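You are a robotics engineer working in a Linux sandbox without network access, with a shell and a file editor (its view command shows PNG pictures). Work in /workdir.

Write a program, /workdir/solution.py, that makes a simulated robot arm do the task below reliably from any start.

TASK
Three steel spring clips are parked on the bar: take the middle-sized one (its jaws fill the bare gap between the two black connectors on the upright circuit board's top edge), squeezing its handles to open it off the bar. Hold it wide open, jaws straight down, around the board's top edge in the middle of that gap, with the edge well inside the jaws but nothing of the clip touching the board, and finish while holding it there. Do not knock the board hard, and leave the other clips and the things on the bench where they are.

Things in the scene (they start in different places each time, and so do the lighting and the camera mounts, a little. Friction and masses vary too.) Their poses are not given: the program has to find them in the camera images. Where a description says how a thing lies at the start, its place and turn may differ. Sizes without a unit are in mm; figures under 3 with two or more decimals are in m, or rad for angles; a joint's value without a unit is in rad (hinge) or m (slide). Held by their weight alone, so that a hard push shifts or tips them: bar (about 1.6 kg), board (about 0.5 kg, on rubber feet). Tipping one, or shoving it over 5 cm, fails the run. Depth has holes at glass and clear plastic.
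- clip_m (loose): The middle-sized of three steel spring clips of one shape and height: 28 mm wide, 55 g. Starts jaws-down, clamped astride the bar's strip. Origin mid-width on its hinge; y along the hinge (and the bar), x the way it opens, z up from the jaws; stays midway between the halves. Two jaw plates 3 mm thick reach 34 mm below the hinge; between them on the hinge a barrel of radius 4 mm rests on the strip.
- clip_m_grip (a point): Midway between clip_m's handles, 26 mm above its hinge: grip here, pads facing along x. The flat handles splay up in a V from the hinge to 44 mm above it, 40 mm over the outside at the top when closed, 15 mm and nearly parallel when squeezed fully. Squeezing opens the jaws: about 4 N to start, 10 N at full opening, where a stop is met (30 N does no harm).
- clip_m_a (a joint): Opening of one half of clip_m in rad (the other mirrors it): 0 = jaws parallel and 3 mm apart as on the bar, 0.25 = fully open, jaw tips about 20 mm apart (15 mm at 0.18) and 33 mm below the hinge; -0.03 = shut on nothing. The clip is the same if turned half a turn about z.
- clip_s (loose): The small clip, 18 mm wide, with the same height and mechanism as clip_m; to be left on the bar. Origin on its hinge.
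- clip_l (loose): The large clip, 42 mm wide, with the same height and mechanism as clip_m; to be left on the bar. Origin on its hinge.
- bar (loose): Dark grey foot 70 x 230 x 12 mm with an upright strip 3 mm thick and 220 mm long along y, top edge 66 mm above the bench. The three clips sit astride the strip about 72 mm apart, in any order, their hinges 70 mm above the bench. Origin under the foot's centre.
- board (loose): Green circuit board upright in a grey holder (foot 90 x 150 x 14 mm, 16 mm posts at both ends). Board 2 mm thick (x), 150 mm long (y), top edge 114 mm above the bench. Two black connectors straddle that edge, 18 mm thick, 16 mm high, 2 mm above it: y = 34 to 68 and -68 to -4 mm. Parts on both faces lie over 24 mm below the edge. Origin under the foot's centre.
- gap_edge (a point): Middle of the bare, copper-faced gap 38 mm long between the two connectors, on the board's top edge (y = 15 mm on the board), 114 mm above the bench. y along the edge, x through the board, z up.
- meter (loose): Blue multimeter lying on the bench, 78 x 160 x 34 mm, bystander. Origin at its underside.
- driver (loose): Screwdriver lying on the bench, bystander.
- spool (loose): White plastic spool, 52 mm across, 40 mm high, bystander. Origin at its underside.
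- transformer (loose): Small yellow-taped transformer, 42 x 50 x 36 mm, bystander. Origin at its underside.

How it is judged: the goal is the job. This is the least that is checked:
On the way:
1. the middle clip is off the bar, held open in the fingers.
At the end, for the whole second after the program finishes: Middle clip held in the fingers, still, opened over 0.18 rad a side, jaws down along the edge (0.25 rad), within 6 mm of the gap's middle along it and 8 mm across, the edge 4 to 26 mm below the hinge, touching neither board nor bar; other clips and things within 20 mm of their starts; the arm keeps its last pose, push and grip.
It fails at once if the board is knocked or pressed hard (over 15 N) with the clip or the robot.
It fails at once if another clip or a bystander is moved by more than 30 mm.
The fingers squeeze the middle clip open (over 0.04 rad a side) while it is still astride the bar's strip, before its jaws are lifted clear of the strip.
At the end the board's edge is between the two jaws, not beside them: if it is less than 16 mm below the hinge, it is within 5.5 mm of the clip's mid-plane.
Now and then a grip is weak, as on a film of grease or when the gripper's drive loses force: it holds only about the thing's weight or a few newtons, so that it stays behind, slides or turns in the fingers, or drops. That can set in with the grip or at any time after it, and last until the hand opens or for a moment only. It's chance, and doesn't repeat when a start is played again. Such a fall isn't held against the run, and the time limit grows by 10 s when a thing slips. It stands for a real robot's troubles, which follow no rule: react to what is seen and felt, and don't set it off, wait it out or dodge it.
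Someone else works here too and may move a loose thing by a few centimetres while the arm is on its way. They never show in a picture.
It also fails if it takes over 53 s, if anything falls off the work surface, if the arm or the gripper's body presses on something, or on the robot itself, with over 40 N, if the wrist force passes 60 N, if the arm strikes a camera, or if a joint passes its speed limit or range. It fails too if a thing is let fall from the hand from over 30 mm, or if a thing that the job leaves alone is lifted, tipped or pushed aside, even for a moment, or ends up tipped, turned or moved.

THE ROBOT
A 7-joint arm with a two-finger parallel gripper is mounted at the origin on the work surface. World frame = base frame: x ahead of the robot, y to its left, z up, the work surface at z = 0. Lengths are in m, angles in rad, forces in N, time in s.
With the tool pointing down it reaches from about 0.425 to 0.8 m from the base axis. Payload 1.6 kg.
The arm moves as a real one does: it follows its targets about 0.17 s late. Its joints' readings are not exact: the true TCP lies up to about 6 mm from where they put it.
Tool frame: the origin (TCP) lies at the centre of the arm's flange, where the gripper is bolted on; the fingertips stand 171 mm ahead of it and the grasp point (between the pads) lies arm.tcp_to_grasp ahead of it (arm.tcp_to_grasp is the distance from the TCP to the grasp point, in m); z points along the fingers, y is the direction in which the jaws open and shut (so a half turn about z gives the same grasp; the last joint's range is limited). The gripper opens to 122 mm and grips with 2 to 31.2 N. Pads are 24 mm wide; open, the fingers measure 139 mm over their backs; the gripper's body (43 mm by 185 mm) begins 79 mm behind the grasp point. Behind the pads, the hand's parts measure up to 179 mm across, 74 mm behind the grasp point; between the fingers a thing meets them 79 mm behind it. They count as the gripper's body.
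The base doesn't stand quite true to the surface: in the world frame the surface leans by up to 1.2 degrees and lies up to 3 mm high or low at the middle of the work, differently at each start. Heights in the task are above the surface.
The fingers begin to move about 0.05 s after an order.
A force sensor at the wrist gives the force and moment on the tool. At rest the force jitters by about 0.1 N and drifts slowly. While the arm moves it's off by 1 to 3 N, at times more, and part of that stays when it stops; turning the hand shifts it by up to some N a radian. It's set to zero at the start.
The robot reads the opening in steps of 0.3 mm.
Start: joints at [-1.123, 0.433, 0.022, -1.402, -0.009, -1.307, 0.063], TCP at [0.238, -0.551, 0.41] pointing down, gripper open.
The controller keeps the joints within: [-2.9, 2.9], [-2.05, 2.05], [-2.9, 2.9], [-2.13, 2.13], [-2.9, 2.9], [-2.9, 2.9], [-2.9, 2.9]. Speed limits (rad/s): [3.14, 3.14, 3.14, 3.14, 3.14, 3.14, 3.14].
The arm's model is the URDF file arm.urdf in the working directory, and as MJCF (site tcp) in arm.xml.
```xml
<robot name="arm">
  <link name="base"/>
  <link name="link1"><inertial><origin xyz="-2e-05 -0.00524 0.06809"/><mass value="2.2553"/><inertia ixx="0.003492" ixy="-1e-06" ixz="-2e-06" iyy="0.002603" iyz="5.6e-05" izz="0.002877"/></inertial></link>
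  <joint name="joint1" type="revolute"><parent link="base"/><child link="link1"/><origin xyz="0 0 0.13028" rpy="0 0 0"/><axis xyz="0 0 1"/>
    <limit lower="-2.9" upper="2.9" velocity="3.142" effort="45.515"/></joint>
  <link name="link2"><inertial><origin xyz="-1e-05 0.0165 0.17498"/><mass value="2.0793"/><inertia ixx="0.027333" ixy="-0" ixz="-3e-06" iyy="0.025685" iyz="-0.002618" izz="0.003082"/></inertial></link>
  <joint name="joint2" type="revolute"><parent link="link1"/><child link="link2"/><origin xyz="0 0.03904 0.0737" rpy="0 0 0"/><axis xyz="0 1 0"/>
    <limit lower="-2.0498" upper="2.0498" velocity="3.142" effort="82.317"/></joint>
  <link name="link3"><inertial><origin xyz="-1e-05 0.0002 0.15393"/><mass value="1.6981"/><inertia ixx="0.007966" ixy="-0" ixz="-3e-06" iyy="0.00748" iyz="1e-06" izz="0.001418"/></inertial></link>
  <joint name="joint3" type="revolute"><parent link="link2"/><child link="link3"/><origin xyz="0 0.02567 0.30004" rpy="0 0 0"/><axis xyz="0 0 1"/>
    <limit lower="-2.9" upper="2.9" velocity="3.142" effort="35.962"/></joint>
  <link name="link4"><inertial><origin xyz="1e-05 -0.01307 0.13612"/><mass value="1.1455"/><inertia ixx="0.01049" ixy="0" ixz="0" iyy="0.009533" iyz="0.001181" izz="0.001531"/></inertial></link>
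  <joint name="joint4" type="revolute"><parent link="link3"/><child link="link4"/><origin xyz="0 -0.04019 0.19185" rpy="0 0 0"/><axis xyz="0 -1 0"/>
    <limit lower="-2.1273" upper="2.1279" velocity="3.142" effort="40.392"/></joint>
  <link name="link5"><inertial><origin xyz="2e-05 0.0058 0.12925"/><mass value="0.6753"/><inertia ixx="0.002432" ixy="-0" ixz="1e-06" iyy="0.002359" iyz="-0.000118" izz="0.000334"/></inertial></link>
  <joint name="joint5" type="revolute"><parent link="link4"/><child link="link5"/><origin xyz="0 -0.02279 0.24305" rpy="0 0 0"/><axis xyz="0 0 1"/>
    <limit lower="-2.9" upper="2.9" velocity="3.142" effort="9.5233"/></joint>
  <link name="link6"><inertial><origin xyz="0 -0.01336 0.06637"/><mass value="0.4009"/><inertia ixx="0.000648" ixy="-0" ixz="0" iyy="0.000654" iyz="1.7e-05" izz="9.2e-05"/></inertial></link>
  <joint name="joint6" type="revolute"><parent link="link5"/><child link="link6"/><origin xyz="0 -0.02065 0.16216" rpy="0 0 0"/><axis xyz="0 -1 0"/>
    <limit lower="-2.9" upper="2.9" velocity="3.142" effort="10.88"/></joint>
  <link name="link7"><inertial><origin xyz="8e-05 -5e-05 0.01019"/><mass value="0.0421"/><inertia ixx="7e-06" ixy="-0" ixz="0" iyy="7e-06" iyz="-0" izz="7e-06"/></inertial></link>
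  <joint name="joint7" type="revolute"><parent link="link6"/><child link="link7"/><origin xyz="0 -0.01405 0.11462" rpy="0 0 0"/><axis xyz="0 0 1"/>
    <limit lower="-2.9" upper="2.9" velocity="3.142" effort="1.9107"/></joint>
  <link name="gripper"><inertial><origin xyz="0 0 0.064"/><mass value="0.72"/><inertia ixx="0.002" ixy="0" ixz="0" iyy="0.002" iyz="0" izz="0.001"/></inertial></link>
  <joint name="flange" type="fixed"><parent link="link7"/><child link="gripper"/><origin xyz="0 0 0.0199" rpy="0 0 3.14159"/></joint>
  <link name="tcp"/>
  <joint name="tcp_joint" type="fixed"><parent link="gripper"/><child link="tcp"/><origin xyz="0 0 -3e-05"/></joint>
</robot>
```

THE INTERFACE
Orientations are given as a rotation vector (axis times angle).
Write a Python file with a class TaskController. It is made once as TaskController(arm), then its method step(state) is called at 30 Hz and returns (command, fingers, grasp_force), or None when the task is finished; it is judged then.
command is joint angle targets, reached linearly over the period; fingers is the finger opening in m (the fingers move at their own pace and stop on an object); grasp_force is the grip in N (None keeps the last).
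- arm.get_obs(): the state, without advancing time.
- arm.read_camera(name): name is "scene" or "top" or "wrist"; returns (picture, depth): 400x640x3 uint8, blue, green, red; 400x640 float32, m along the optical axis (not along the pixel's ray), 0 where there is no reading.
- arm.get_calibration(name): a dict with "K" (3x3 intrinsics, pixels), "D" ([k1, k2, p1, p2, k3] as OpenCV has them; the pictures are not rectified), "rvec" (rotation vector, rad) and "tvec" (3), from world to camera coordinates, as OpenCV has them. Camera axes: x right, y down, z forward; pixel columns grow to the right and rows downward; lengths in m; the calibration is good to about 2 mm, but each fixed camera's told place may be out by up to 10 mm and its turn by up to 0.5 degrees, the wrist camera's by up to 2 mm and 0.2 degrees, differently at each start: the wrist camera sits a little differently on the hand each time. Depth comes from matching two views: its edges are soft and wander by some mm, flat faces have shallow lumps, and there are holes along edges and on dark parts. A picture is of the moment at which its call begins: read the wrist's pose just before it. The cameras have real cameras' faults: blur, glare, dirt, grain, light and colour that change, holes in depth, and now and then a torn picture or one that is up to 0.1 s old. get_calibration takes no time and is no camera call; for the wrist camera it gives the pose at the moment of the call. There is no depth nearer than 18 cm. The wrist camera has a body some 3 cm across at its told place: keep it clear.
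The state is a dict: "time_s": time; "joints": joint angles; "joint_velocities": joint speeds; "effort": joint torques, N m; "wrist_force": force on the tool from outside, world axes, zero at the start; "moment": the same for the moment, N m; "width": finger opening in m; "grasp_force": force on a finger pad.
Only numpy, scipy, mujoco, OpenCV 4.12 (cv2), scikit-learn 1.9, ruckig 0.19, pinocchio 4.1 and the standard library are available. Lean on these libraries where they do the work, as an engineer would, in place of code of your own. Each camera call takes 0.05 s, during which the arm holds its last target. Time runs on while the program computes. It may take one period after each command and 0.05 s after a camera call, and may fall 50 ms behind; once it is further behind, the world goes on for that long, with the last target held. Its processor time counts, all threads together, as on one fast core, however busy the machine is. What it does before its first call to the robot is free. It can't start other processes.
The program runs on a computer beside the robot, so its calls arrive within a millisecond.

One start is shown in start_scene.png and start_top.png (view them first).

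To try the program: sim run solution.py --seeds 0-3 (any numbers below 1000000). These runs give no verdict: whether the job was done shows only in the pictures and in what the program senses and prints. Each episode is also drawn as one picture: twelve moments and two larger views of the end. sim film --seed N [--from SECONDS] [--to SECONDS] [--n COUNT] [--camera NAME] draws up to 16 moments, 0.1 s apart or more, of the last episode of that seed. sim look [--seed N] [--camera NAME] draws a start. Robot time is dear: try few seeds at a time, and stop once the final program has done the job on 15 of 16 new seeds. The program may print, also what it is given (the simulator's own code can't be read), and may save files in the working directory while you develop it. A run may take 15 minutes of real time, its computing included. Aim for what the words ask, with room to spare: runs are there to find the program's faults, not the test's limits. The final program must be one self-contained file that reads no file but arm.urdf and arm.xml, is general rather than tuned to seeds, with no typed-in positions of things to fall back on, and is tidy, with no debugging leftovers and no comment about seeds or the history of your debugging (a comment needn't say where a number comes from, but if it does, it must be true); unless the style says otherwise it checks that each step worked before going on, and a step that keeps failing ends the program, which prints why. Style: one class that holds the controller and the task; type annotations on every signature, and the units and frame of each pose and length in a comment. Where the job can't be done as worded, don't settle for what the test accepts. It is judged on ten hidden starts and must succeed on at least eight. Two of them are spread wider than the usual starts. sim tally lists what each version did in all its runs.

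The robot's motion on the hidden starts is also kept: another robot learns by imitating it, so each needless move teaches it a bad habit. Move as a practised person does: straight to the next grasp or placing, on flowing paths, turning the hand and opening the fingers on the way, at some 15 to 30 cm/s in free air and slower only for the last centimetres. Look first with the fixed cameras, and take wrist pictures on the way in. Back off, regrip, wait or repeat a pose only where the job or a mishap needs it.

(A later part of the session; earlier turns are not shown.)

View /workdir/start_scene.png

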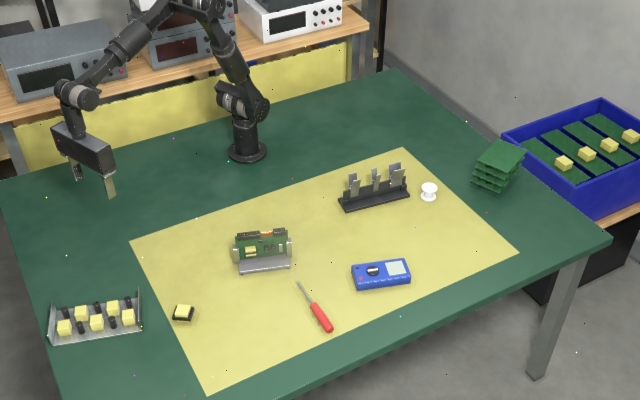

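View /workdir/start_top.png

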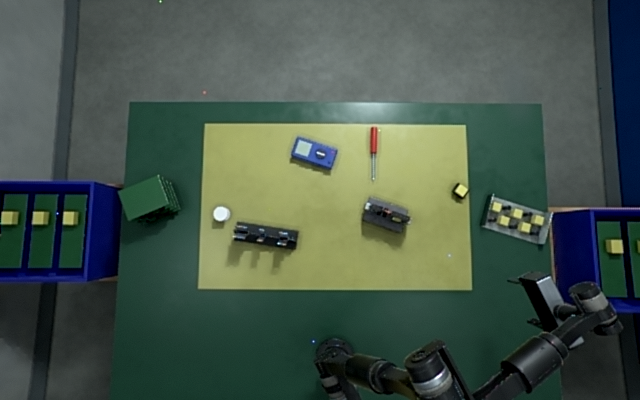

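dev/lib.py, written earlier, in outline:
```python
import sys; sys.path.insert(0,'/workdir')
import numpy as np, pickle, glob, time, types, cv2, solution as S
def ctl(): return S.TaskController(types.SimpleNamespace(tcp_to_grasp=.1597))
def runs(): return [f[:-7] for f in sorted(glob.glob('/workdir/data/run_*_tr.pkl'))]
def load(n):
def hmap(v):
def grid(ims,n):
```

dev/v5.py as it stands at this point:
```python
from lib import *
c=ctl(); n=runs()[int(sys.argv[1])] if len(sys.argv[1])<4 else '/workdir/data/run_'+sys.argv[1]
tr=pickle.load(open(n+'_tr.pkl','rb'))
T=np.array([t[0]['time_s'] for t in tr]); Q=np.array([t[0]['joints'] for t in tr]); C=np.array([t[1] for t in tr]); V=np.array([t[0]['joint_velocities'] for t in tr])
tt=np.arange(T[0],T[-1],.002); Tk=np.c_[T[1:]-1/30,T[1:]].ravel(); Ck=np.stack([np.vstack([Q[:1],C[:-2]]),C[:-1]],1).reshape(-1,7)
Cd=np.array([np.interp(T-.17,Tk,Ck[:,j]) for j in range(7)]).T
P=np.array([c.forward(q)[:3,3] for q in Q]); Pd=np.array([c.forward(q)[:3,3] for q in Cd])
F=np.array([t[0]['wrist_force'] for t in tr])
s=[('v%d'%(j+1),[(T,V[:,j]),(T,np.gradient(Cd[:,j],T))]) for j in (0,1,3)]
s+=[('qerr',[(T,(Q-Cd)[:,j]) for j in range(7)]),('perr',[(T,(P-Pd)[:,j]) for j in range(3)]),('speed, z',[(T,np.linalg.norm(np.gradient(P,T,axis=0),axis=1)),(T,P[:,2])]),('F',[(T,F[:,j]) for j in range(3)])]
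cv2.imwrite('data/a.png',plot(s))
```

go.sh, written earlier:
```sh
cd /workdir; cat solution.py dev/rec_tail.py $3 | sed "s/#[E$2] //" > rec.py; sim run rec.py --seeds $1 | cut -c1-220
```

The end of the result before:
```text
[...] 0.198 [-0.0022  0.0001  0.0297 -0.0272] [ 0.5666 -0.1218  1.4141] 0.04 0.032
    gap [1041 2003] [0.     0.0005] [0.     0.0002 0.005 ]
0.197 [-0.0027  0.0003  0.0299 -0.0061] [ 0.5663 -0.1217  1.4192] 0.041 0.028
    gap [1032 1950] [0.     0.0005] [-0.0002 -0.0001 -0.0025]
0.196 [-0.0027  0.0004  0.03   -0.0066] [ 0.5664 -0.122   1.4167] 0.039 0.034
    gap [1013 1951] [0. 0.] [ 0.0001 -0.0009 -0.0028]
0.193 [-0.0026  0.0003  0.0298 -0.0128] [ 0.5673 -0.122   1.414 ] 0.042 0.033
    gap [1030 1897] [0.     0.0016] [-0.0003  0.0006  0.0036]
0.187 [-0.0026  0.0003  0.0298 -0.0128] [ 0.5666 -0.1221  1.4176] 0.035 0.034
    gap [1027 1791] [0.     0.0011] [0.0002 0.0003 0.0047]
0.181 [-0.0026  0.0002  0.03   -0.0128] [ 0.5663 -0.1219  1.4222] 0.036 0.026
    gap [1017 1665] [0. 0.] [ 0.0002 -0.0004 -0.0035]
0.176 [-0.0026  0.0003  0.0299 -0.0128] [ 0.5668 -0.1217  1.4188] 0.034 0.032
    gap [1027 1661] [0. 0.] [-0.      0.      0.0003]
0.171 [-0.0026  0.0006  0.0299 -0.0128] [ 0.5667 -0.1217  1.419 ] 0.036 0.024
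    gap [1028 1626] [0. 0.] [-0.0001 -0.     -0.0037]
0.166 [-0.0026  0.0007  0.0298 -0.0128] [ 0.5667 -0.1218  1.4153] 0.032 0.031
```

```bash
cd /workdir; bash dev/go.sh 11-22 | grep -v drawn
```

```text
seed 11: ran (13.35 s)
  peaks (forces smoothed over 0.04 s; joint_speed as a share of its limit): {'wrist_N': 13.7, 'joint_speed': 0.23}
  printed:
    11.93 end [-1.1571 -0.1079 -0.0175] True [ 0.0012  0.0023  0.03   -0.0457]
    12.05 end [-0.8349  0.0824 -0.2472] True [ 0.0012  0.0022  0.0297 -0.0457]
    Holding the clip open around the edge at 12.1 s.
    /workdir/data/run_18102702
seed 12: ran (11.87 s)
  peaks (forces smoothed over 0.04 s; joint_speed as a share of its limit): {'wrist_N': 12.91, 'joint_speed': 0.33}
  printed:
    10.45 end [-0.1671  0.0192 -0.3969] True [-0.0026  0.0012  0.0309  0.0009]
    10.57 end [ 0.0272  0.5885 -0.2825] True [-0.0026  0.0012  0.0309  0.0009]
    Holding the clip open around the edge at 10.6 s.
    /workdir/data/run_18133119
seed 13: ran (10.85 s)
  peaks (forces smoothed over 0.04 s; joint_speed as a share of its limit): {'wrist_N': 9.82, 'joint_speed': 0.33}; upsets: ['board was moved 32 mm at 6.5 s']
  printed:
    9.43 end [ 1.1314  0.9058 -0.3574] True [-0.0018  0.0027  0.0295 -0.0341]
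    9.55 end [ 1.1966  0.7923 -0.0852] True [-0.0018  0.0024  0.0297 -0.0341]
    Holding the clip open around the edge at 9.6 s.
    /workdir/data/run_18122662
seed 14: ran (11.52 s)
  peaks (forces smoothed over 0.04 s; joint_speed as a share of its limit): {'wrist_N': 10.88, 'joint_speed': 0.22}
  printed:
    10.10 end [ 0.7927 -0.2622  0.1132] True [-0.0022  0.002   0.0302 -0.013 ]
    10.22 end [0.868  0.0151 0.2454] True [-0.0022  0.002   0.0302 -0.013 ]
    Holding the clip open around the edge at 10.2 s.
    /workdir/data/run_18143790
seed 15: ran (11.55 s)
  peaks (forces smoothed over 0.04 s; joint_speed as a share of its limit): {'wrist_N': 13.09, 'joint_speed': 0.32}
  printed:
    10.13 end [ 1.6315  0.5891 -0.5981] True [-0.0018  0.0001  0.0305 -0.0513]
    10.25 end [ 1.1684  0.2698 -0.4071] True [-0.0018  0.0002  0.0306 -0.0513]
    Holding the clip open around the edge at 10.2 s.
    /workdir/data/run_18285339
seed 16: ran (12.03 s)
  peaks (forces smoothed over 0.04 s; joint_speed as a share of its limit): {'wrist_N': 9.15, 'joint_speed': 0.27}; upsets: ['board was moved 20 mm at 7.4 s']
  printed:
    10.62 end [ 0.7673  0.8444 -0.0753] True [-0.0018  0.0013  0.0297 -0.0199]
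    10.73 end [0.1691 0.9523 0.0425] True [-0.0018  0.0012  0.0298 -0.0199]
    Holding the clip open around the edge at 10.7 s.
    /workdir/data/run_18343097
seed 17: ran (12.5 s)
  peaks (forces smoothed over 0.04 s; joint_speed as a share of its limit): {'wrist_N': 12.45, 'joint_speed': 0.27}
  printed:
    11.08 end [ 1.6418 -0.1308 -0.4464] True [-0.0023  0.0012  0.0299 -0.0232]
    11.20 end [ 1.488  -0.2755 -0.3819] True [-0.0023  0.0013  0.0298 -0.0232]
    Holding the clip open around the edge at 11.2 s.
    /workdir/data/run_18337402
seed 18: ran (12.12 s)
  peaks (forces smoothed over 0.04 s; joint_speed as a share of its limit): {'wrist_N': 12.99, 'joint_speed': 0.37}; upsets: ['board was moved 35 mm at 7.8 s']
  printed:
    10.70 end [ 1.3043  0.0445 -0.8849] True [-0.0019  0.0018  0.0307 -0.0529]
    10.82 end [ 1.8811  0.0134 -0.7133] True [-0.0019  0.0019  0.0308 -0.0529]
    Holding the clip open around the edge at 10.8 s.
    /workdir/data/run_18370265
seed 19: ran (11.38 s)
  peaks (forces smoothed over 0.04 s; joint_speed as a share of its limit): {'wrist_N': 12.6, 'joint_speed': 0.3}
  printed:
    9.97 end [ 0.6768  0.8497 -0.0487] True [-0.0023  0.0006  0.0291 -0.0442]
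    10.08 end [0.7024 0.9687 0.0505] True [-0.0023  0.0004  0.0291 -0.0442]
    Holding the clip open around the edge at 10.1 s.
    /workdir/data/run_18487511
seed 20: ran (10.5 s)
  peaks (forces smoothed over 0.04 s; joint_speed as a share of its limit): {'wrist_N': 12.95, 'joint_speed': 0.29}; upsets: ['board was moved 26 mm at 6.3 s']
  printed:
    9.08 end [ 0.9905  0.0213 -0.2991] True [-0.0017  0.0018  0.0303 -0.0307]
    9.20 end [ 1.0726 -0.0405 -0.3236] True [-0.0017  0.0018  0.0302 -0.0307]
    Holding the clip open around the edge at 9.2 s.
    /workdir/data/run_18511958
seed 21: ran (11.37 s)
  peaks (forces smoothed over 0.04 s; joint_speed as a share of its limit): {'wrist_N': 12.36, 'joint_speed': 0.3}
  printed:
    9.95 end [ 1.8286 -0.0336 -0.1542] True [-0.0014  0.0017  0.0303 -0.0211]
    10.07 end [ 1.612   0.016  -0.0553] True [-0.0014  0.0017  0.0303 -0.0211]
    Holding the clip open around the edge at 10.1 s.
    /workdir/data/run_18508650
seed 22: ran (11.23 s)
  peaks (forces smoothed over 0.04 s; joint_speed as a share of its limit): {'wrist_N': 11.1, 'joint_speed': 0.23}
  printed:
    9.82 end [0.9869 0.5611 0.3636] True [-0.0017  0.0018  0.0301 -0.0271]
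    9.93 end [0.8937 0.6928 0.1326] True [-0.0017  0.0019  0.0298 -0.0271]
    Holding the clip open around the edge at 9.9 s.
    /workdir/data/run_18541147
12 run
```

```bash
cd /workdir; sim tally; cat > dev/v10.py <<'E'
from lib import *
c=ctl()
for n in runs():
    tr=pickle.load(open(n+'_tr.pkl','rb')); w=np.array([t[0]['width'] for t in tr]); g=np.array([t[0]['grasp_force'] for t in tr]); i=np.argmax(g>25)
    print(n[-8:],w[i:].min(),w[i:].max(),g[i:].min().round(1),end=' | ')
print()
for t in tr[i-22:i+12]: print('%.2f'%t[0]['time_s'],c.forward(t[0]['joints'])[:3,3],t[2][:3],t[0]['wrist_force'].round(1),round(t[0]['width'],4),round(t[3],4),round(t[0]['grasp_force'],1))
E
python3 dev/v10.py; python3 dev/v5.py -1
```

View /workdir/data/a.png

```text
version 1, dev/grab.py: 6 runs, on seeds 0-5; peak wrist force 2 N, highest fall 0 mm, largest shift of a thing to be left alone 0 mm
version 2, dev/probe.py: 2 runs, on seeds 0,2; peak wrist force 3 N, highest fall 0 mm, largest shift of a thing to be left alone 0 mm
version 3, rec.py: 2 runs, on seeds 0,2; peak wrist force 17 N, highest fall 0 mm, largest shift of a thing to be left alone 1 mm
version 4, rec.py: 2 runs, on seeds 1,3; peak wrist force 17 N, highest fall 0 mm, largest shift of a thing to be left alone 1 mm
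version 5, rec.py: 2 runs, on seeds 1-2; peak wrist force 14 N, highest fall 0 mm, largest shift of a thing to be left alone 1 mm
version 6, rec.py: 8 runs, on seeds 4-11; peak wrist force 14 N, highest fall 0 mm, largest shift of a thing to be left alone 1 mm
version 7, rec.py: 12 runs, on seeds 11-22; peak wrist force 14 N, highest fall 0 mm, largest shift of a thing to be left alone 2 mm
The program as it stands hasn't run.
16361417 0.015255 0.015594 27.8 | 16369734 0.015255 0.015255 27.9 | 17067956 0.015255 0.015255 27.9 | 17097156 0.015255 0.015255 25.5 | 17335184 0.015255 0.015255 27.9 | 17335599 0.015255 0.015255 27.9 | 17341133 0.015255 0.015255 27.8 | 17342721 0.015255 0.015255 27.8 | 17511977 0.015255 0.015255 27.9 | 17540254 0.015255 0.015255 27.9 | 17548006 0.015255 0.015255 27.7 | 17807085 0.015255 0.015255 27.8 | 18102702 0.015255 0.015255 27.8 | 18122662 0.015255 0.015255 27.8 | 18133119 0.015255 0.015255 27.8 | 18143790 0.015255 0.015255 27.8 | 18285339 0.015255 0.015255 27.9 | 18337402 0.015255 0.015255 27.8 | 18343097 0.015255 0.015594 27.7 | 18370265 0.015255 0.015255 27.7 | 18487511 0.015255 0.015255 27.9 | 18508650 0.015255 0.015255 27.7 | 18511958 0.015255 0.015255 27.9 | 18541147 0.015255 0.015255 27.8 | 
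4.02 [ 0.5389 -0.1995  0.0978] [ 0.5387 -0.1998  0.0963] [0.  0.2 0.2] 0.062 0.062 0.0
4.05 [ 0.5389 -0.1995  0.0974] [ 0.5387 -0.1998  0.0963] [0.1 0.4 0.2] 0.062 0.062 0.0
4.13 [ 0.5389 -0.1995  0.0968] [ 0.5387 -0.1998  0.0963] [-0.1  0.2  0.3] 0.062 0.062 0.0
4.17 [ 0.5389 -0.1994  0.0967] [ 0.5387 -0.1998  0.0963] [-0.1  0.2  0.3] 0.062 0.059 0.0
4.25 [ 0.5389 -0.1995  0.0965] [ 0.5387 -0.1998  0.0964] [-0.   0.1  0.3] 0.062 0.056 0.0
4.28 [ 0.5389 -0.1995  0.0965] [ 0.5387 -0.1998  0.0968] [-0.   0.3  0.3] 0.0614 0.053 0.0
4.32 [ 0.5389 -0.1994  0.0964] [ 0.5387 -0.1997  0.0973] [0.  0.3 0.3] 0.0593 0.05 0.0
4.35 [ 0.5389 -0.1994  0.0964] [ 0.5387 -0.1997  0.098 ] [0.1 0.2 0.4] 0.057 0.047 0.0
4.38 [ 0.5389 -0.1995  0.0965] [ 0.5387 -0.1997  0.0987] [0.1 0.2 0.4] 0.0542 0.044 0.0
4.42 [ 0.5389 -0.1995  0.0965] [ 0.5388 -0.1997  0.0993] [0.1 0.2 0.4] 0.0515 0.041 0.0
4.45 [ 0.5389 -0.1994  0.0965] [ 0.5388 -0.1997  0.0996] [0.1 0.3 0.3] 0.0485 0.038 0.0
4.48 [ 0.5387 -0.1994  0.0965] [ 0.5388 -0.1997  0.0998] [0.1 0.4 0.2] 0.0454 0.035 0.0
4.52 [ 0.5392 -0.1993  0.0966] [ 0.5388 -0.1997  0.0998] [ 2.   1.  -0.3] 0.0427 0.032 0.9
4.55 [ 0.5399 -0.1991  0.0967] [ 0.5388 -0.1997  0.0998] [2.6 0.2 1.4] 0.0397 0.029 1.3
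4.58 [ 0.54   -0.1986  0.0972] [ 0.5388 -0.1997  0.0998] [ 2.2 -0.3  2.1] 0.0366 0.026 3.4
4.62 [ 0.5398 -0.1984  0.0976] [ 0.5388 -0.1997  0.0998] [ 1.8 -0.6  4.9] 0.0336 0.023 4.5
4.65 [ 0.5397 -0.1983  0.0981] [ 0.5388 -0.1997  0.0998] [ 1.  -0.4  7.5] 0.0305 0.02 5.4
4.68 [ 0.5397 -0.1986  0.0985] [ 0.5388 -0.1997  0.0998] [ 0.7 -0.3  9. ] 0.0278 0.017 6.0
4.72 [ 0.5396 -0.1988  0.099 ] [ 0.5388 -0.1997  0.0998] [ 0.3  0.2 10.4] 0.0247 0.014 6.5
4.75 [ 0.5396 -0.199   0.0993] [ 0.5388 -0.1997  0.0998] [-0.1  0.6 11.4] 0.0217 0.011 7.2
4.78 [ 0.5395 -0.199   0.0996] [ 0.5388 -0.1997  0.0998] [ 0.1  0.7 12.1] 0.0186 0.008 8.3
4.82 [ 0.5404 -0.1988  0.0997] [ 0.5388 -0.1997  0.0998] [ 1.   1.7 11.4] 0.0159 0.0 17.0
4.85 [ 0.5406 -0.1987  0.0998] [ 0.5388 -0.1997  0.0999] [ 0.6  0.3 11.4] 0.0153 0.0 27.8
4.88 [ 0.5406 -0.1986  0.0998] [ 0.5388 -0.1997  0.1003] [ 0.7 -0.   9.2] 0.0153 0.0 27.8
4.92 [ 0.5407 -0.1986  0.0998] [ 0.5388 -0.1997  0.101 ] [ 0.6  0.4 10.1] 0.0153 0.0 27.8
4.95 [ 0.5406 -0.1986  0.0998] [ 0.5388 -0.1997  0.1021] [0.5 0.1 9.3] 0.0153 0.0 27.8
4.98 [ 0.5406 -0.1986  0.0998] [ 0.5388 -0.1997  0.1038] [0.7 0.3 9.9] 0.0153 0.0 27.8
5.02 [ 0.5406 -0.1987  0.0999] [ 0.5388 -0.1997  0.1061] [0.9 0.1 9.1] 0.0153 0.0 27.8
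5.05 [ 0.5406 -0.1987  0.0999] [ 0.5389 -0.1997  0.1092] [ 1.3 -0.3  7.6] 0.0153 0.0 27.8
5.08 [ 0.5405 -0.1986  0.0999] [ 0.5389 -0.1996  0.1131] [ 2.1 -0.7  5.1] 0.0153 0.0 27.8
5.12 [ 0.5399 -0.1984  0.1   ] [ 0.539  -0.1996  0.1178] [ 2.4 -0.4  3.1] 0.0153 0.0 27.9
5.15 [ 0.5396 -0.1981  0.1002] [ 0.539  -0.1996  0.1232] [ 3.2  0.3 -0.7] 0.0153 0.0 27.8
5.18 [ 0.5387 -0.1977  0.1009] [ 0.5391 -0.1995  0.1291] [ 2.6  0.1 -1.8] 0.0153 0.0 27.8
5.22 [ 0.5372 -0.1968  0.1028] [ 0.5392 -0.1995  0.1356] [ 1.8  0.3 -1.9] 0.0153 0.0 27.8
```

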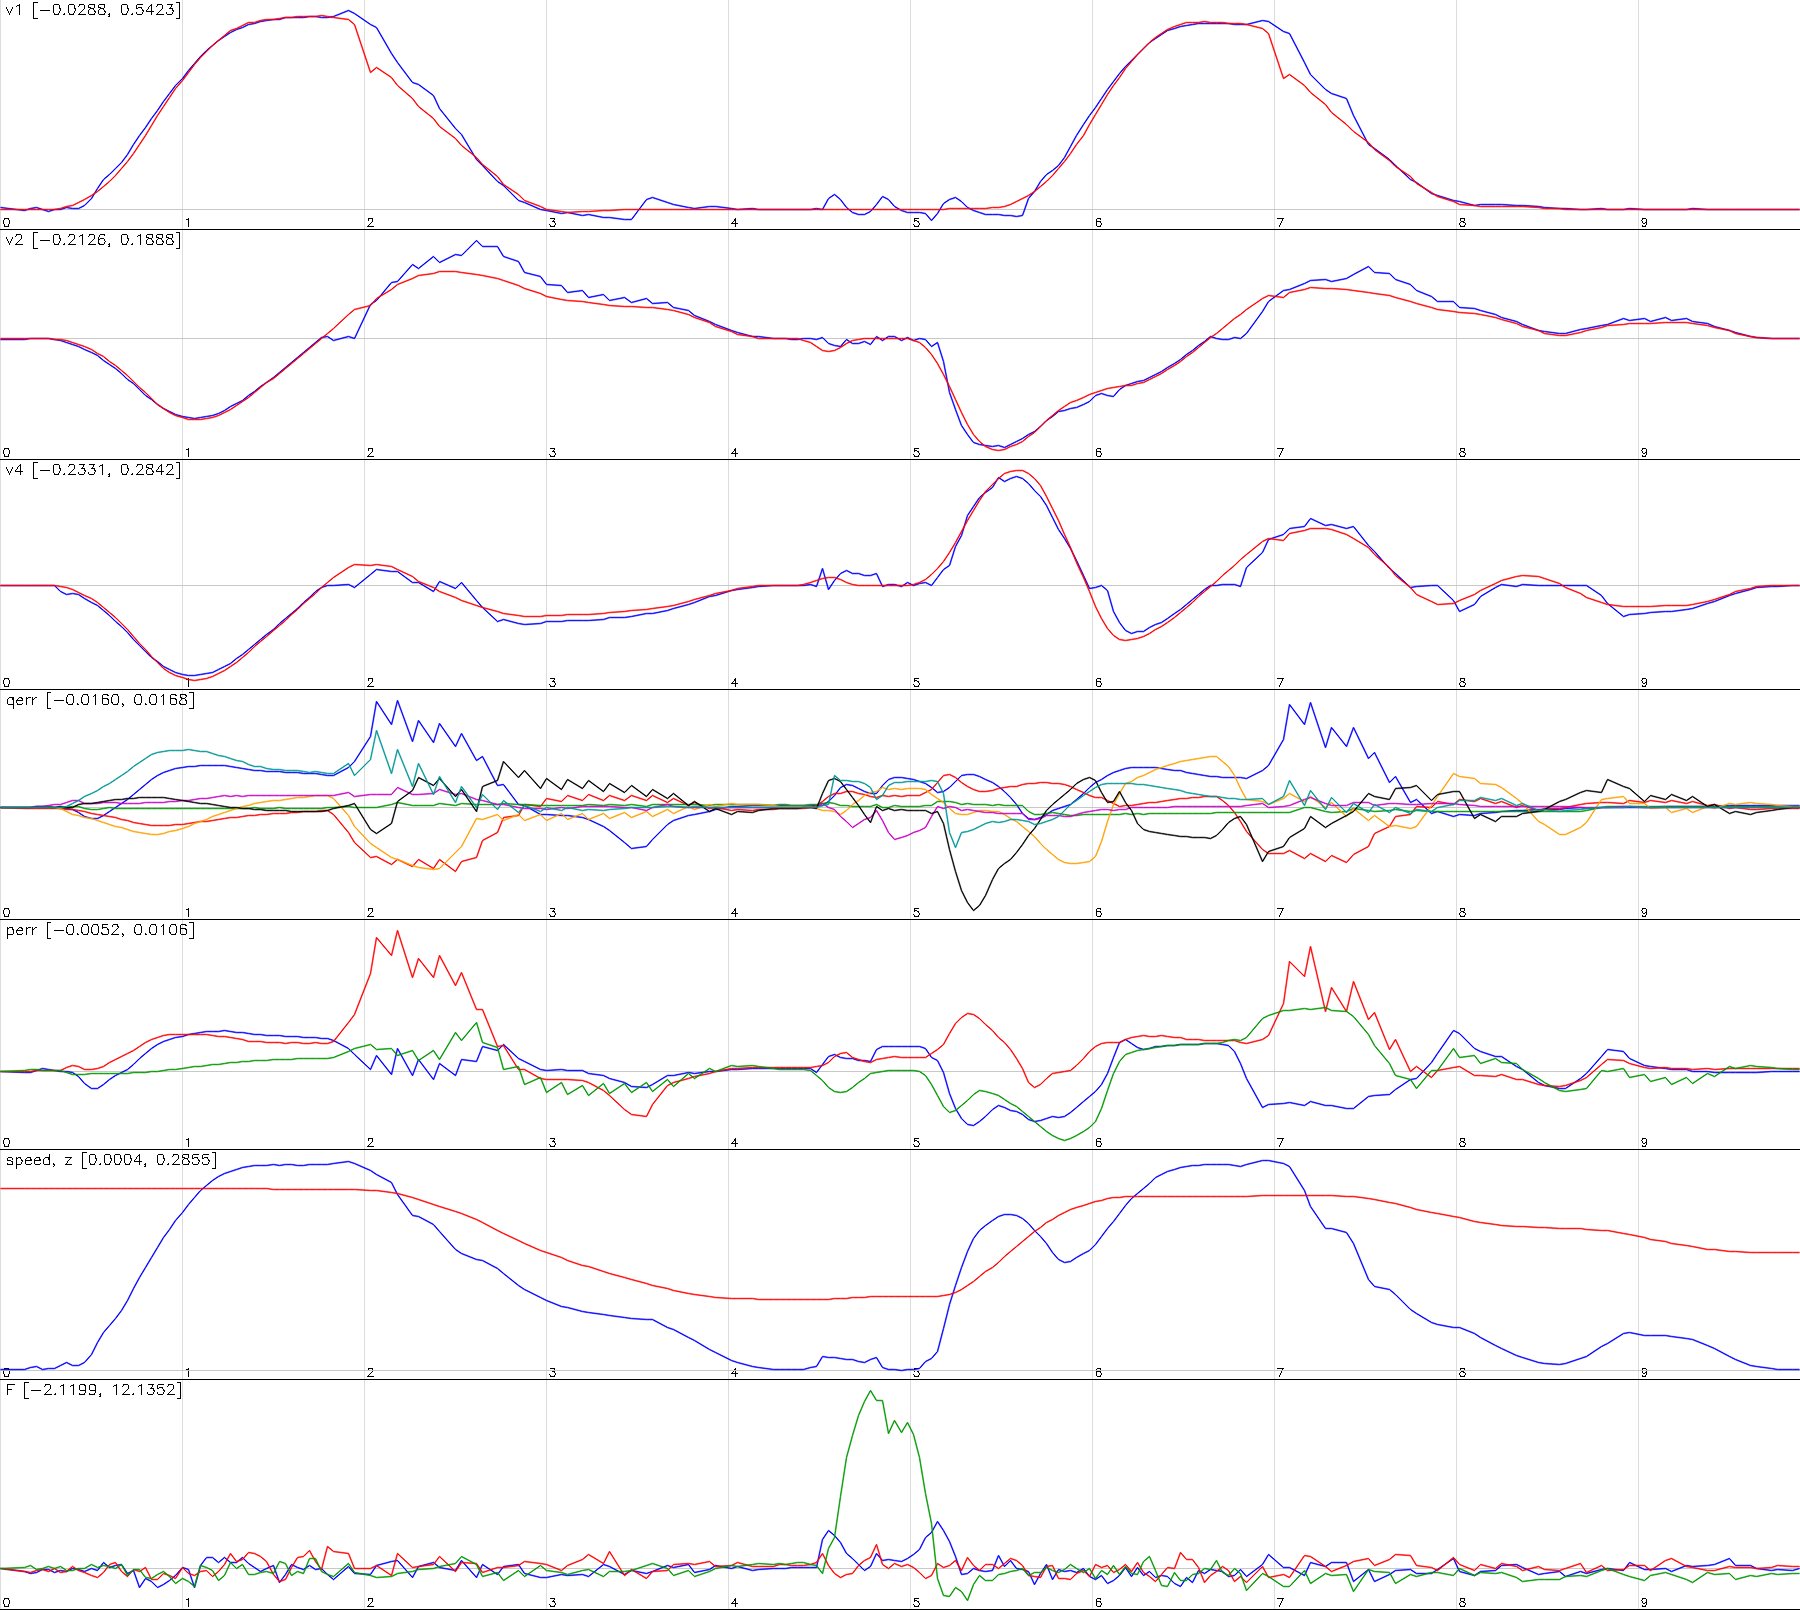

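```bash
cd /workdir; cat > dev/v11.py <<'E'
from lib import *
c=ctl()
for n,t in (('17097156',8.7),('17548006',9.9),('17540254',7.8),('16361417',7.0),('18122662',6.5),('18343097',7.4),('18370265',7.8),('18511958',6.3)):
    tr=pickle.load(open('data/run_%s_tr.pkl'%n,'rb')); T=np.array([x[0]['time_s'] for x in tr]); P=np.array([c.forward(x[0]['joints'])[:3,3] for x in tr])
    p=np.array([np.interp(t,T,P[:,j]) for j in range(3)]); d=p-P[-1]; print(n,d, 'dist to edge',np.linalg.norm(d+[0,0,.048]).round(3),'to origin',np.linalg.norm(d+[0,0,.162]).round(3))
E
python3 dev/v11.py
cat > dev/drop_tail.py <<'E'
_B2=TaskController
class TaskController(_B2):
    _t=None
    def step(s,st):
        r=super().step(st)
        if r is None: return None
        if s._t is None and st['grasp_force']>25: s._t=st['time_s']+0.8+(st['joints'][3]*1e4%1)*2.0
        if s._t is not None and st['time_s']>s._t: return r[0],0.05 if st['time_s']<s._t+.3 else r[1],r[2]
        return r
E
bash dev/go.sh 30-33 "" dev/drop_tail.py
```

```text
17097156 [-0.0134  0.0125  0.0452] dist to edge 0.095 to origin 0.208
17548006 [-0.0088 -0.0127  0.0387] dist to edge 0.088 to origin 0.201
17540254 [0.0218 0.0108 0.0462] dist to edge 0.097 to origin 0.21
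16361417 [-0.0105 -0.2218  0.0803] dist to edge 0.256 to origin 0.329
18122662 [-0.0149 -0.1492  0.0719] dist to edge 0.192 to origin 0.278
18343097 [ 0.0312 -0.1423  0.0715] dist to edge 0.188 to origin 0.275
18370265 [-0.0461 -0.0292  0.0602] dist to edge 0.121 to origin 0.229
18511958 [-0.0341 -0.172   0.0722] dist to edge 0.213 to origin 0.293
seed 30: ran (9.98 s)
  peaks (forces smoothed over 0.04 s; joint_speed as a share of its limit): {'wrist_N': 11.14, 'joint_speed': 0.29}
  printed:
    The clip slipped at 6.8 s.
    7.0667 0.046443 0.0 [-0.0024  0.0009  0.0331 -0.0285]
    7.2833 0.04068 0.0 None
    7.5 0.00339 0.0 None
    7.7167 0.000339 0.0 None
    7.9333 0.000339 0.0 None
    8.15 0.000339 0.0 None
    8.3667 0.000339 0.0 None
    8.5833 0.000339 0.0 None
    Giving up: slip
    /workdir/data/run_18848600
seed 31: ran (11.23 s)
  peaks (forces smoothed over 0.04 s; joint_speed as a share of its limit): {'wrist_N': 8.8, 'joint_speed': 0.25}; upsets: ['board was moved 18 mm at 7.1 s']
  printed:
    The clip slipped at 8.1 s.
    8.3167 0.048816 0.0 None
    8.5333 0.012882 0.0 None
    8.75 0.000339 0.0 None
    8.9667 0.000339 0.0 None
    9.1833 0.000339 0.0 None
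    9.4 0.000339 0.0 None
    9.6167 0.000339 0.0 None
    9.8333 0.000339 0.0 None
    Giving up: slip
    /workdir/data/run_18886046
seed 32: ran (10.4 s)
  peaks (forces smoothed over 0.04 s; joint_speed as a share of its limit): {'wrist_N': 12.08, 'joint_speed': 0.26}
  printed:
    The clip slipped at 7.3 s.
    7.4833 0.048477 0.0 None
    7.7 0.012882 0.0 None
    7.9167 0.000339 0.0 None
    8.1333 0.000339 0.0 None
    8.35 0.000339 0.0 None
    8.5667 0.000339 0.0 None
    8.7833 0.000339 0.0 None
    9.0 0.000339 0.0 None
    Giving up: slip
    /workdir/data/run_18859922
seed 33: ran (9.6 s)
  peaks (forces smoothed over 0.04 s; joint_speed as a share of its limit): {'wrist_N': 11.14, 'joint_speed': 0.33}
  printed:
    The clip slipped at 6.5 s.
    6.6833 0.046443 0.0 [-0.004   0.0022  0.0333 -0.0147]
    6.9 0.04068 0.0 None
    7.1167 0.00339 0.0 None
    7.3333 0.000339 0.0 None
    7.55 0.000339 0.0 None
    7.7667 0.000339 0.0 None
    7.9833 0.000339 0.0 None
    8.2 0.000339 0.0 None
    Giving up: slip
    /workdir/data/run_18849014
seed 30 drawn, picture: /workdir/pics/film_38_30.png
seed 31 drawn, picture: /workdir/pics/film_38_31.png
seed 32 drawn, picture: /workdir/pics/film_38_32.png
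seed 33 drawn, picture: /workdir/pics/film_38_33.png
4 run
```

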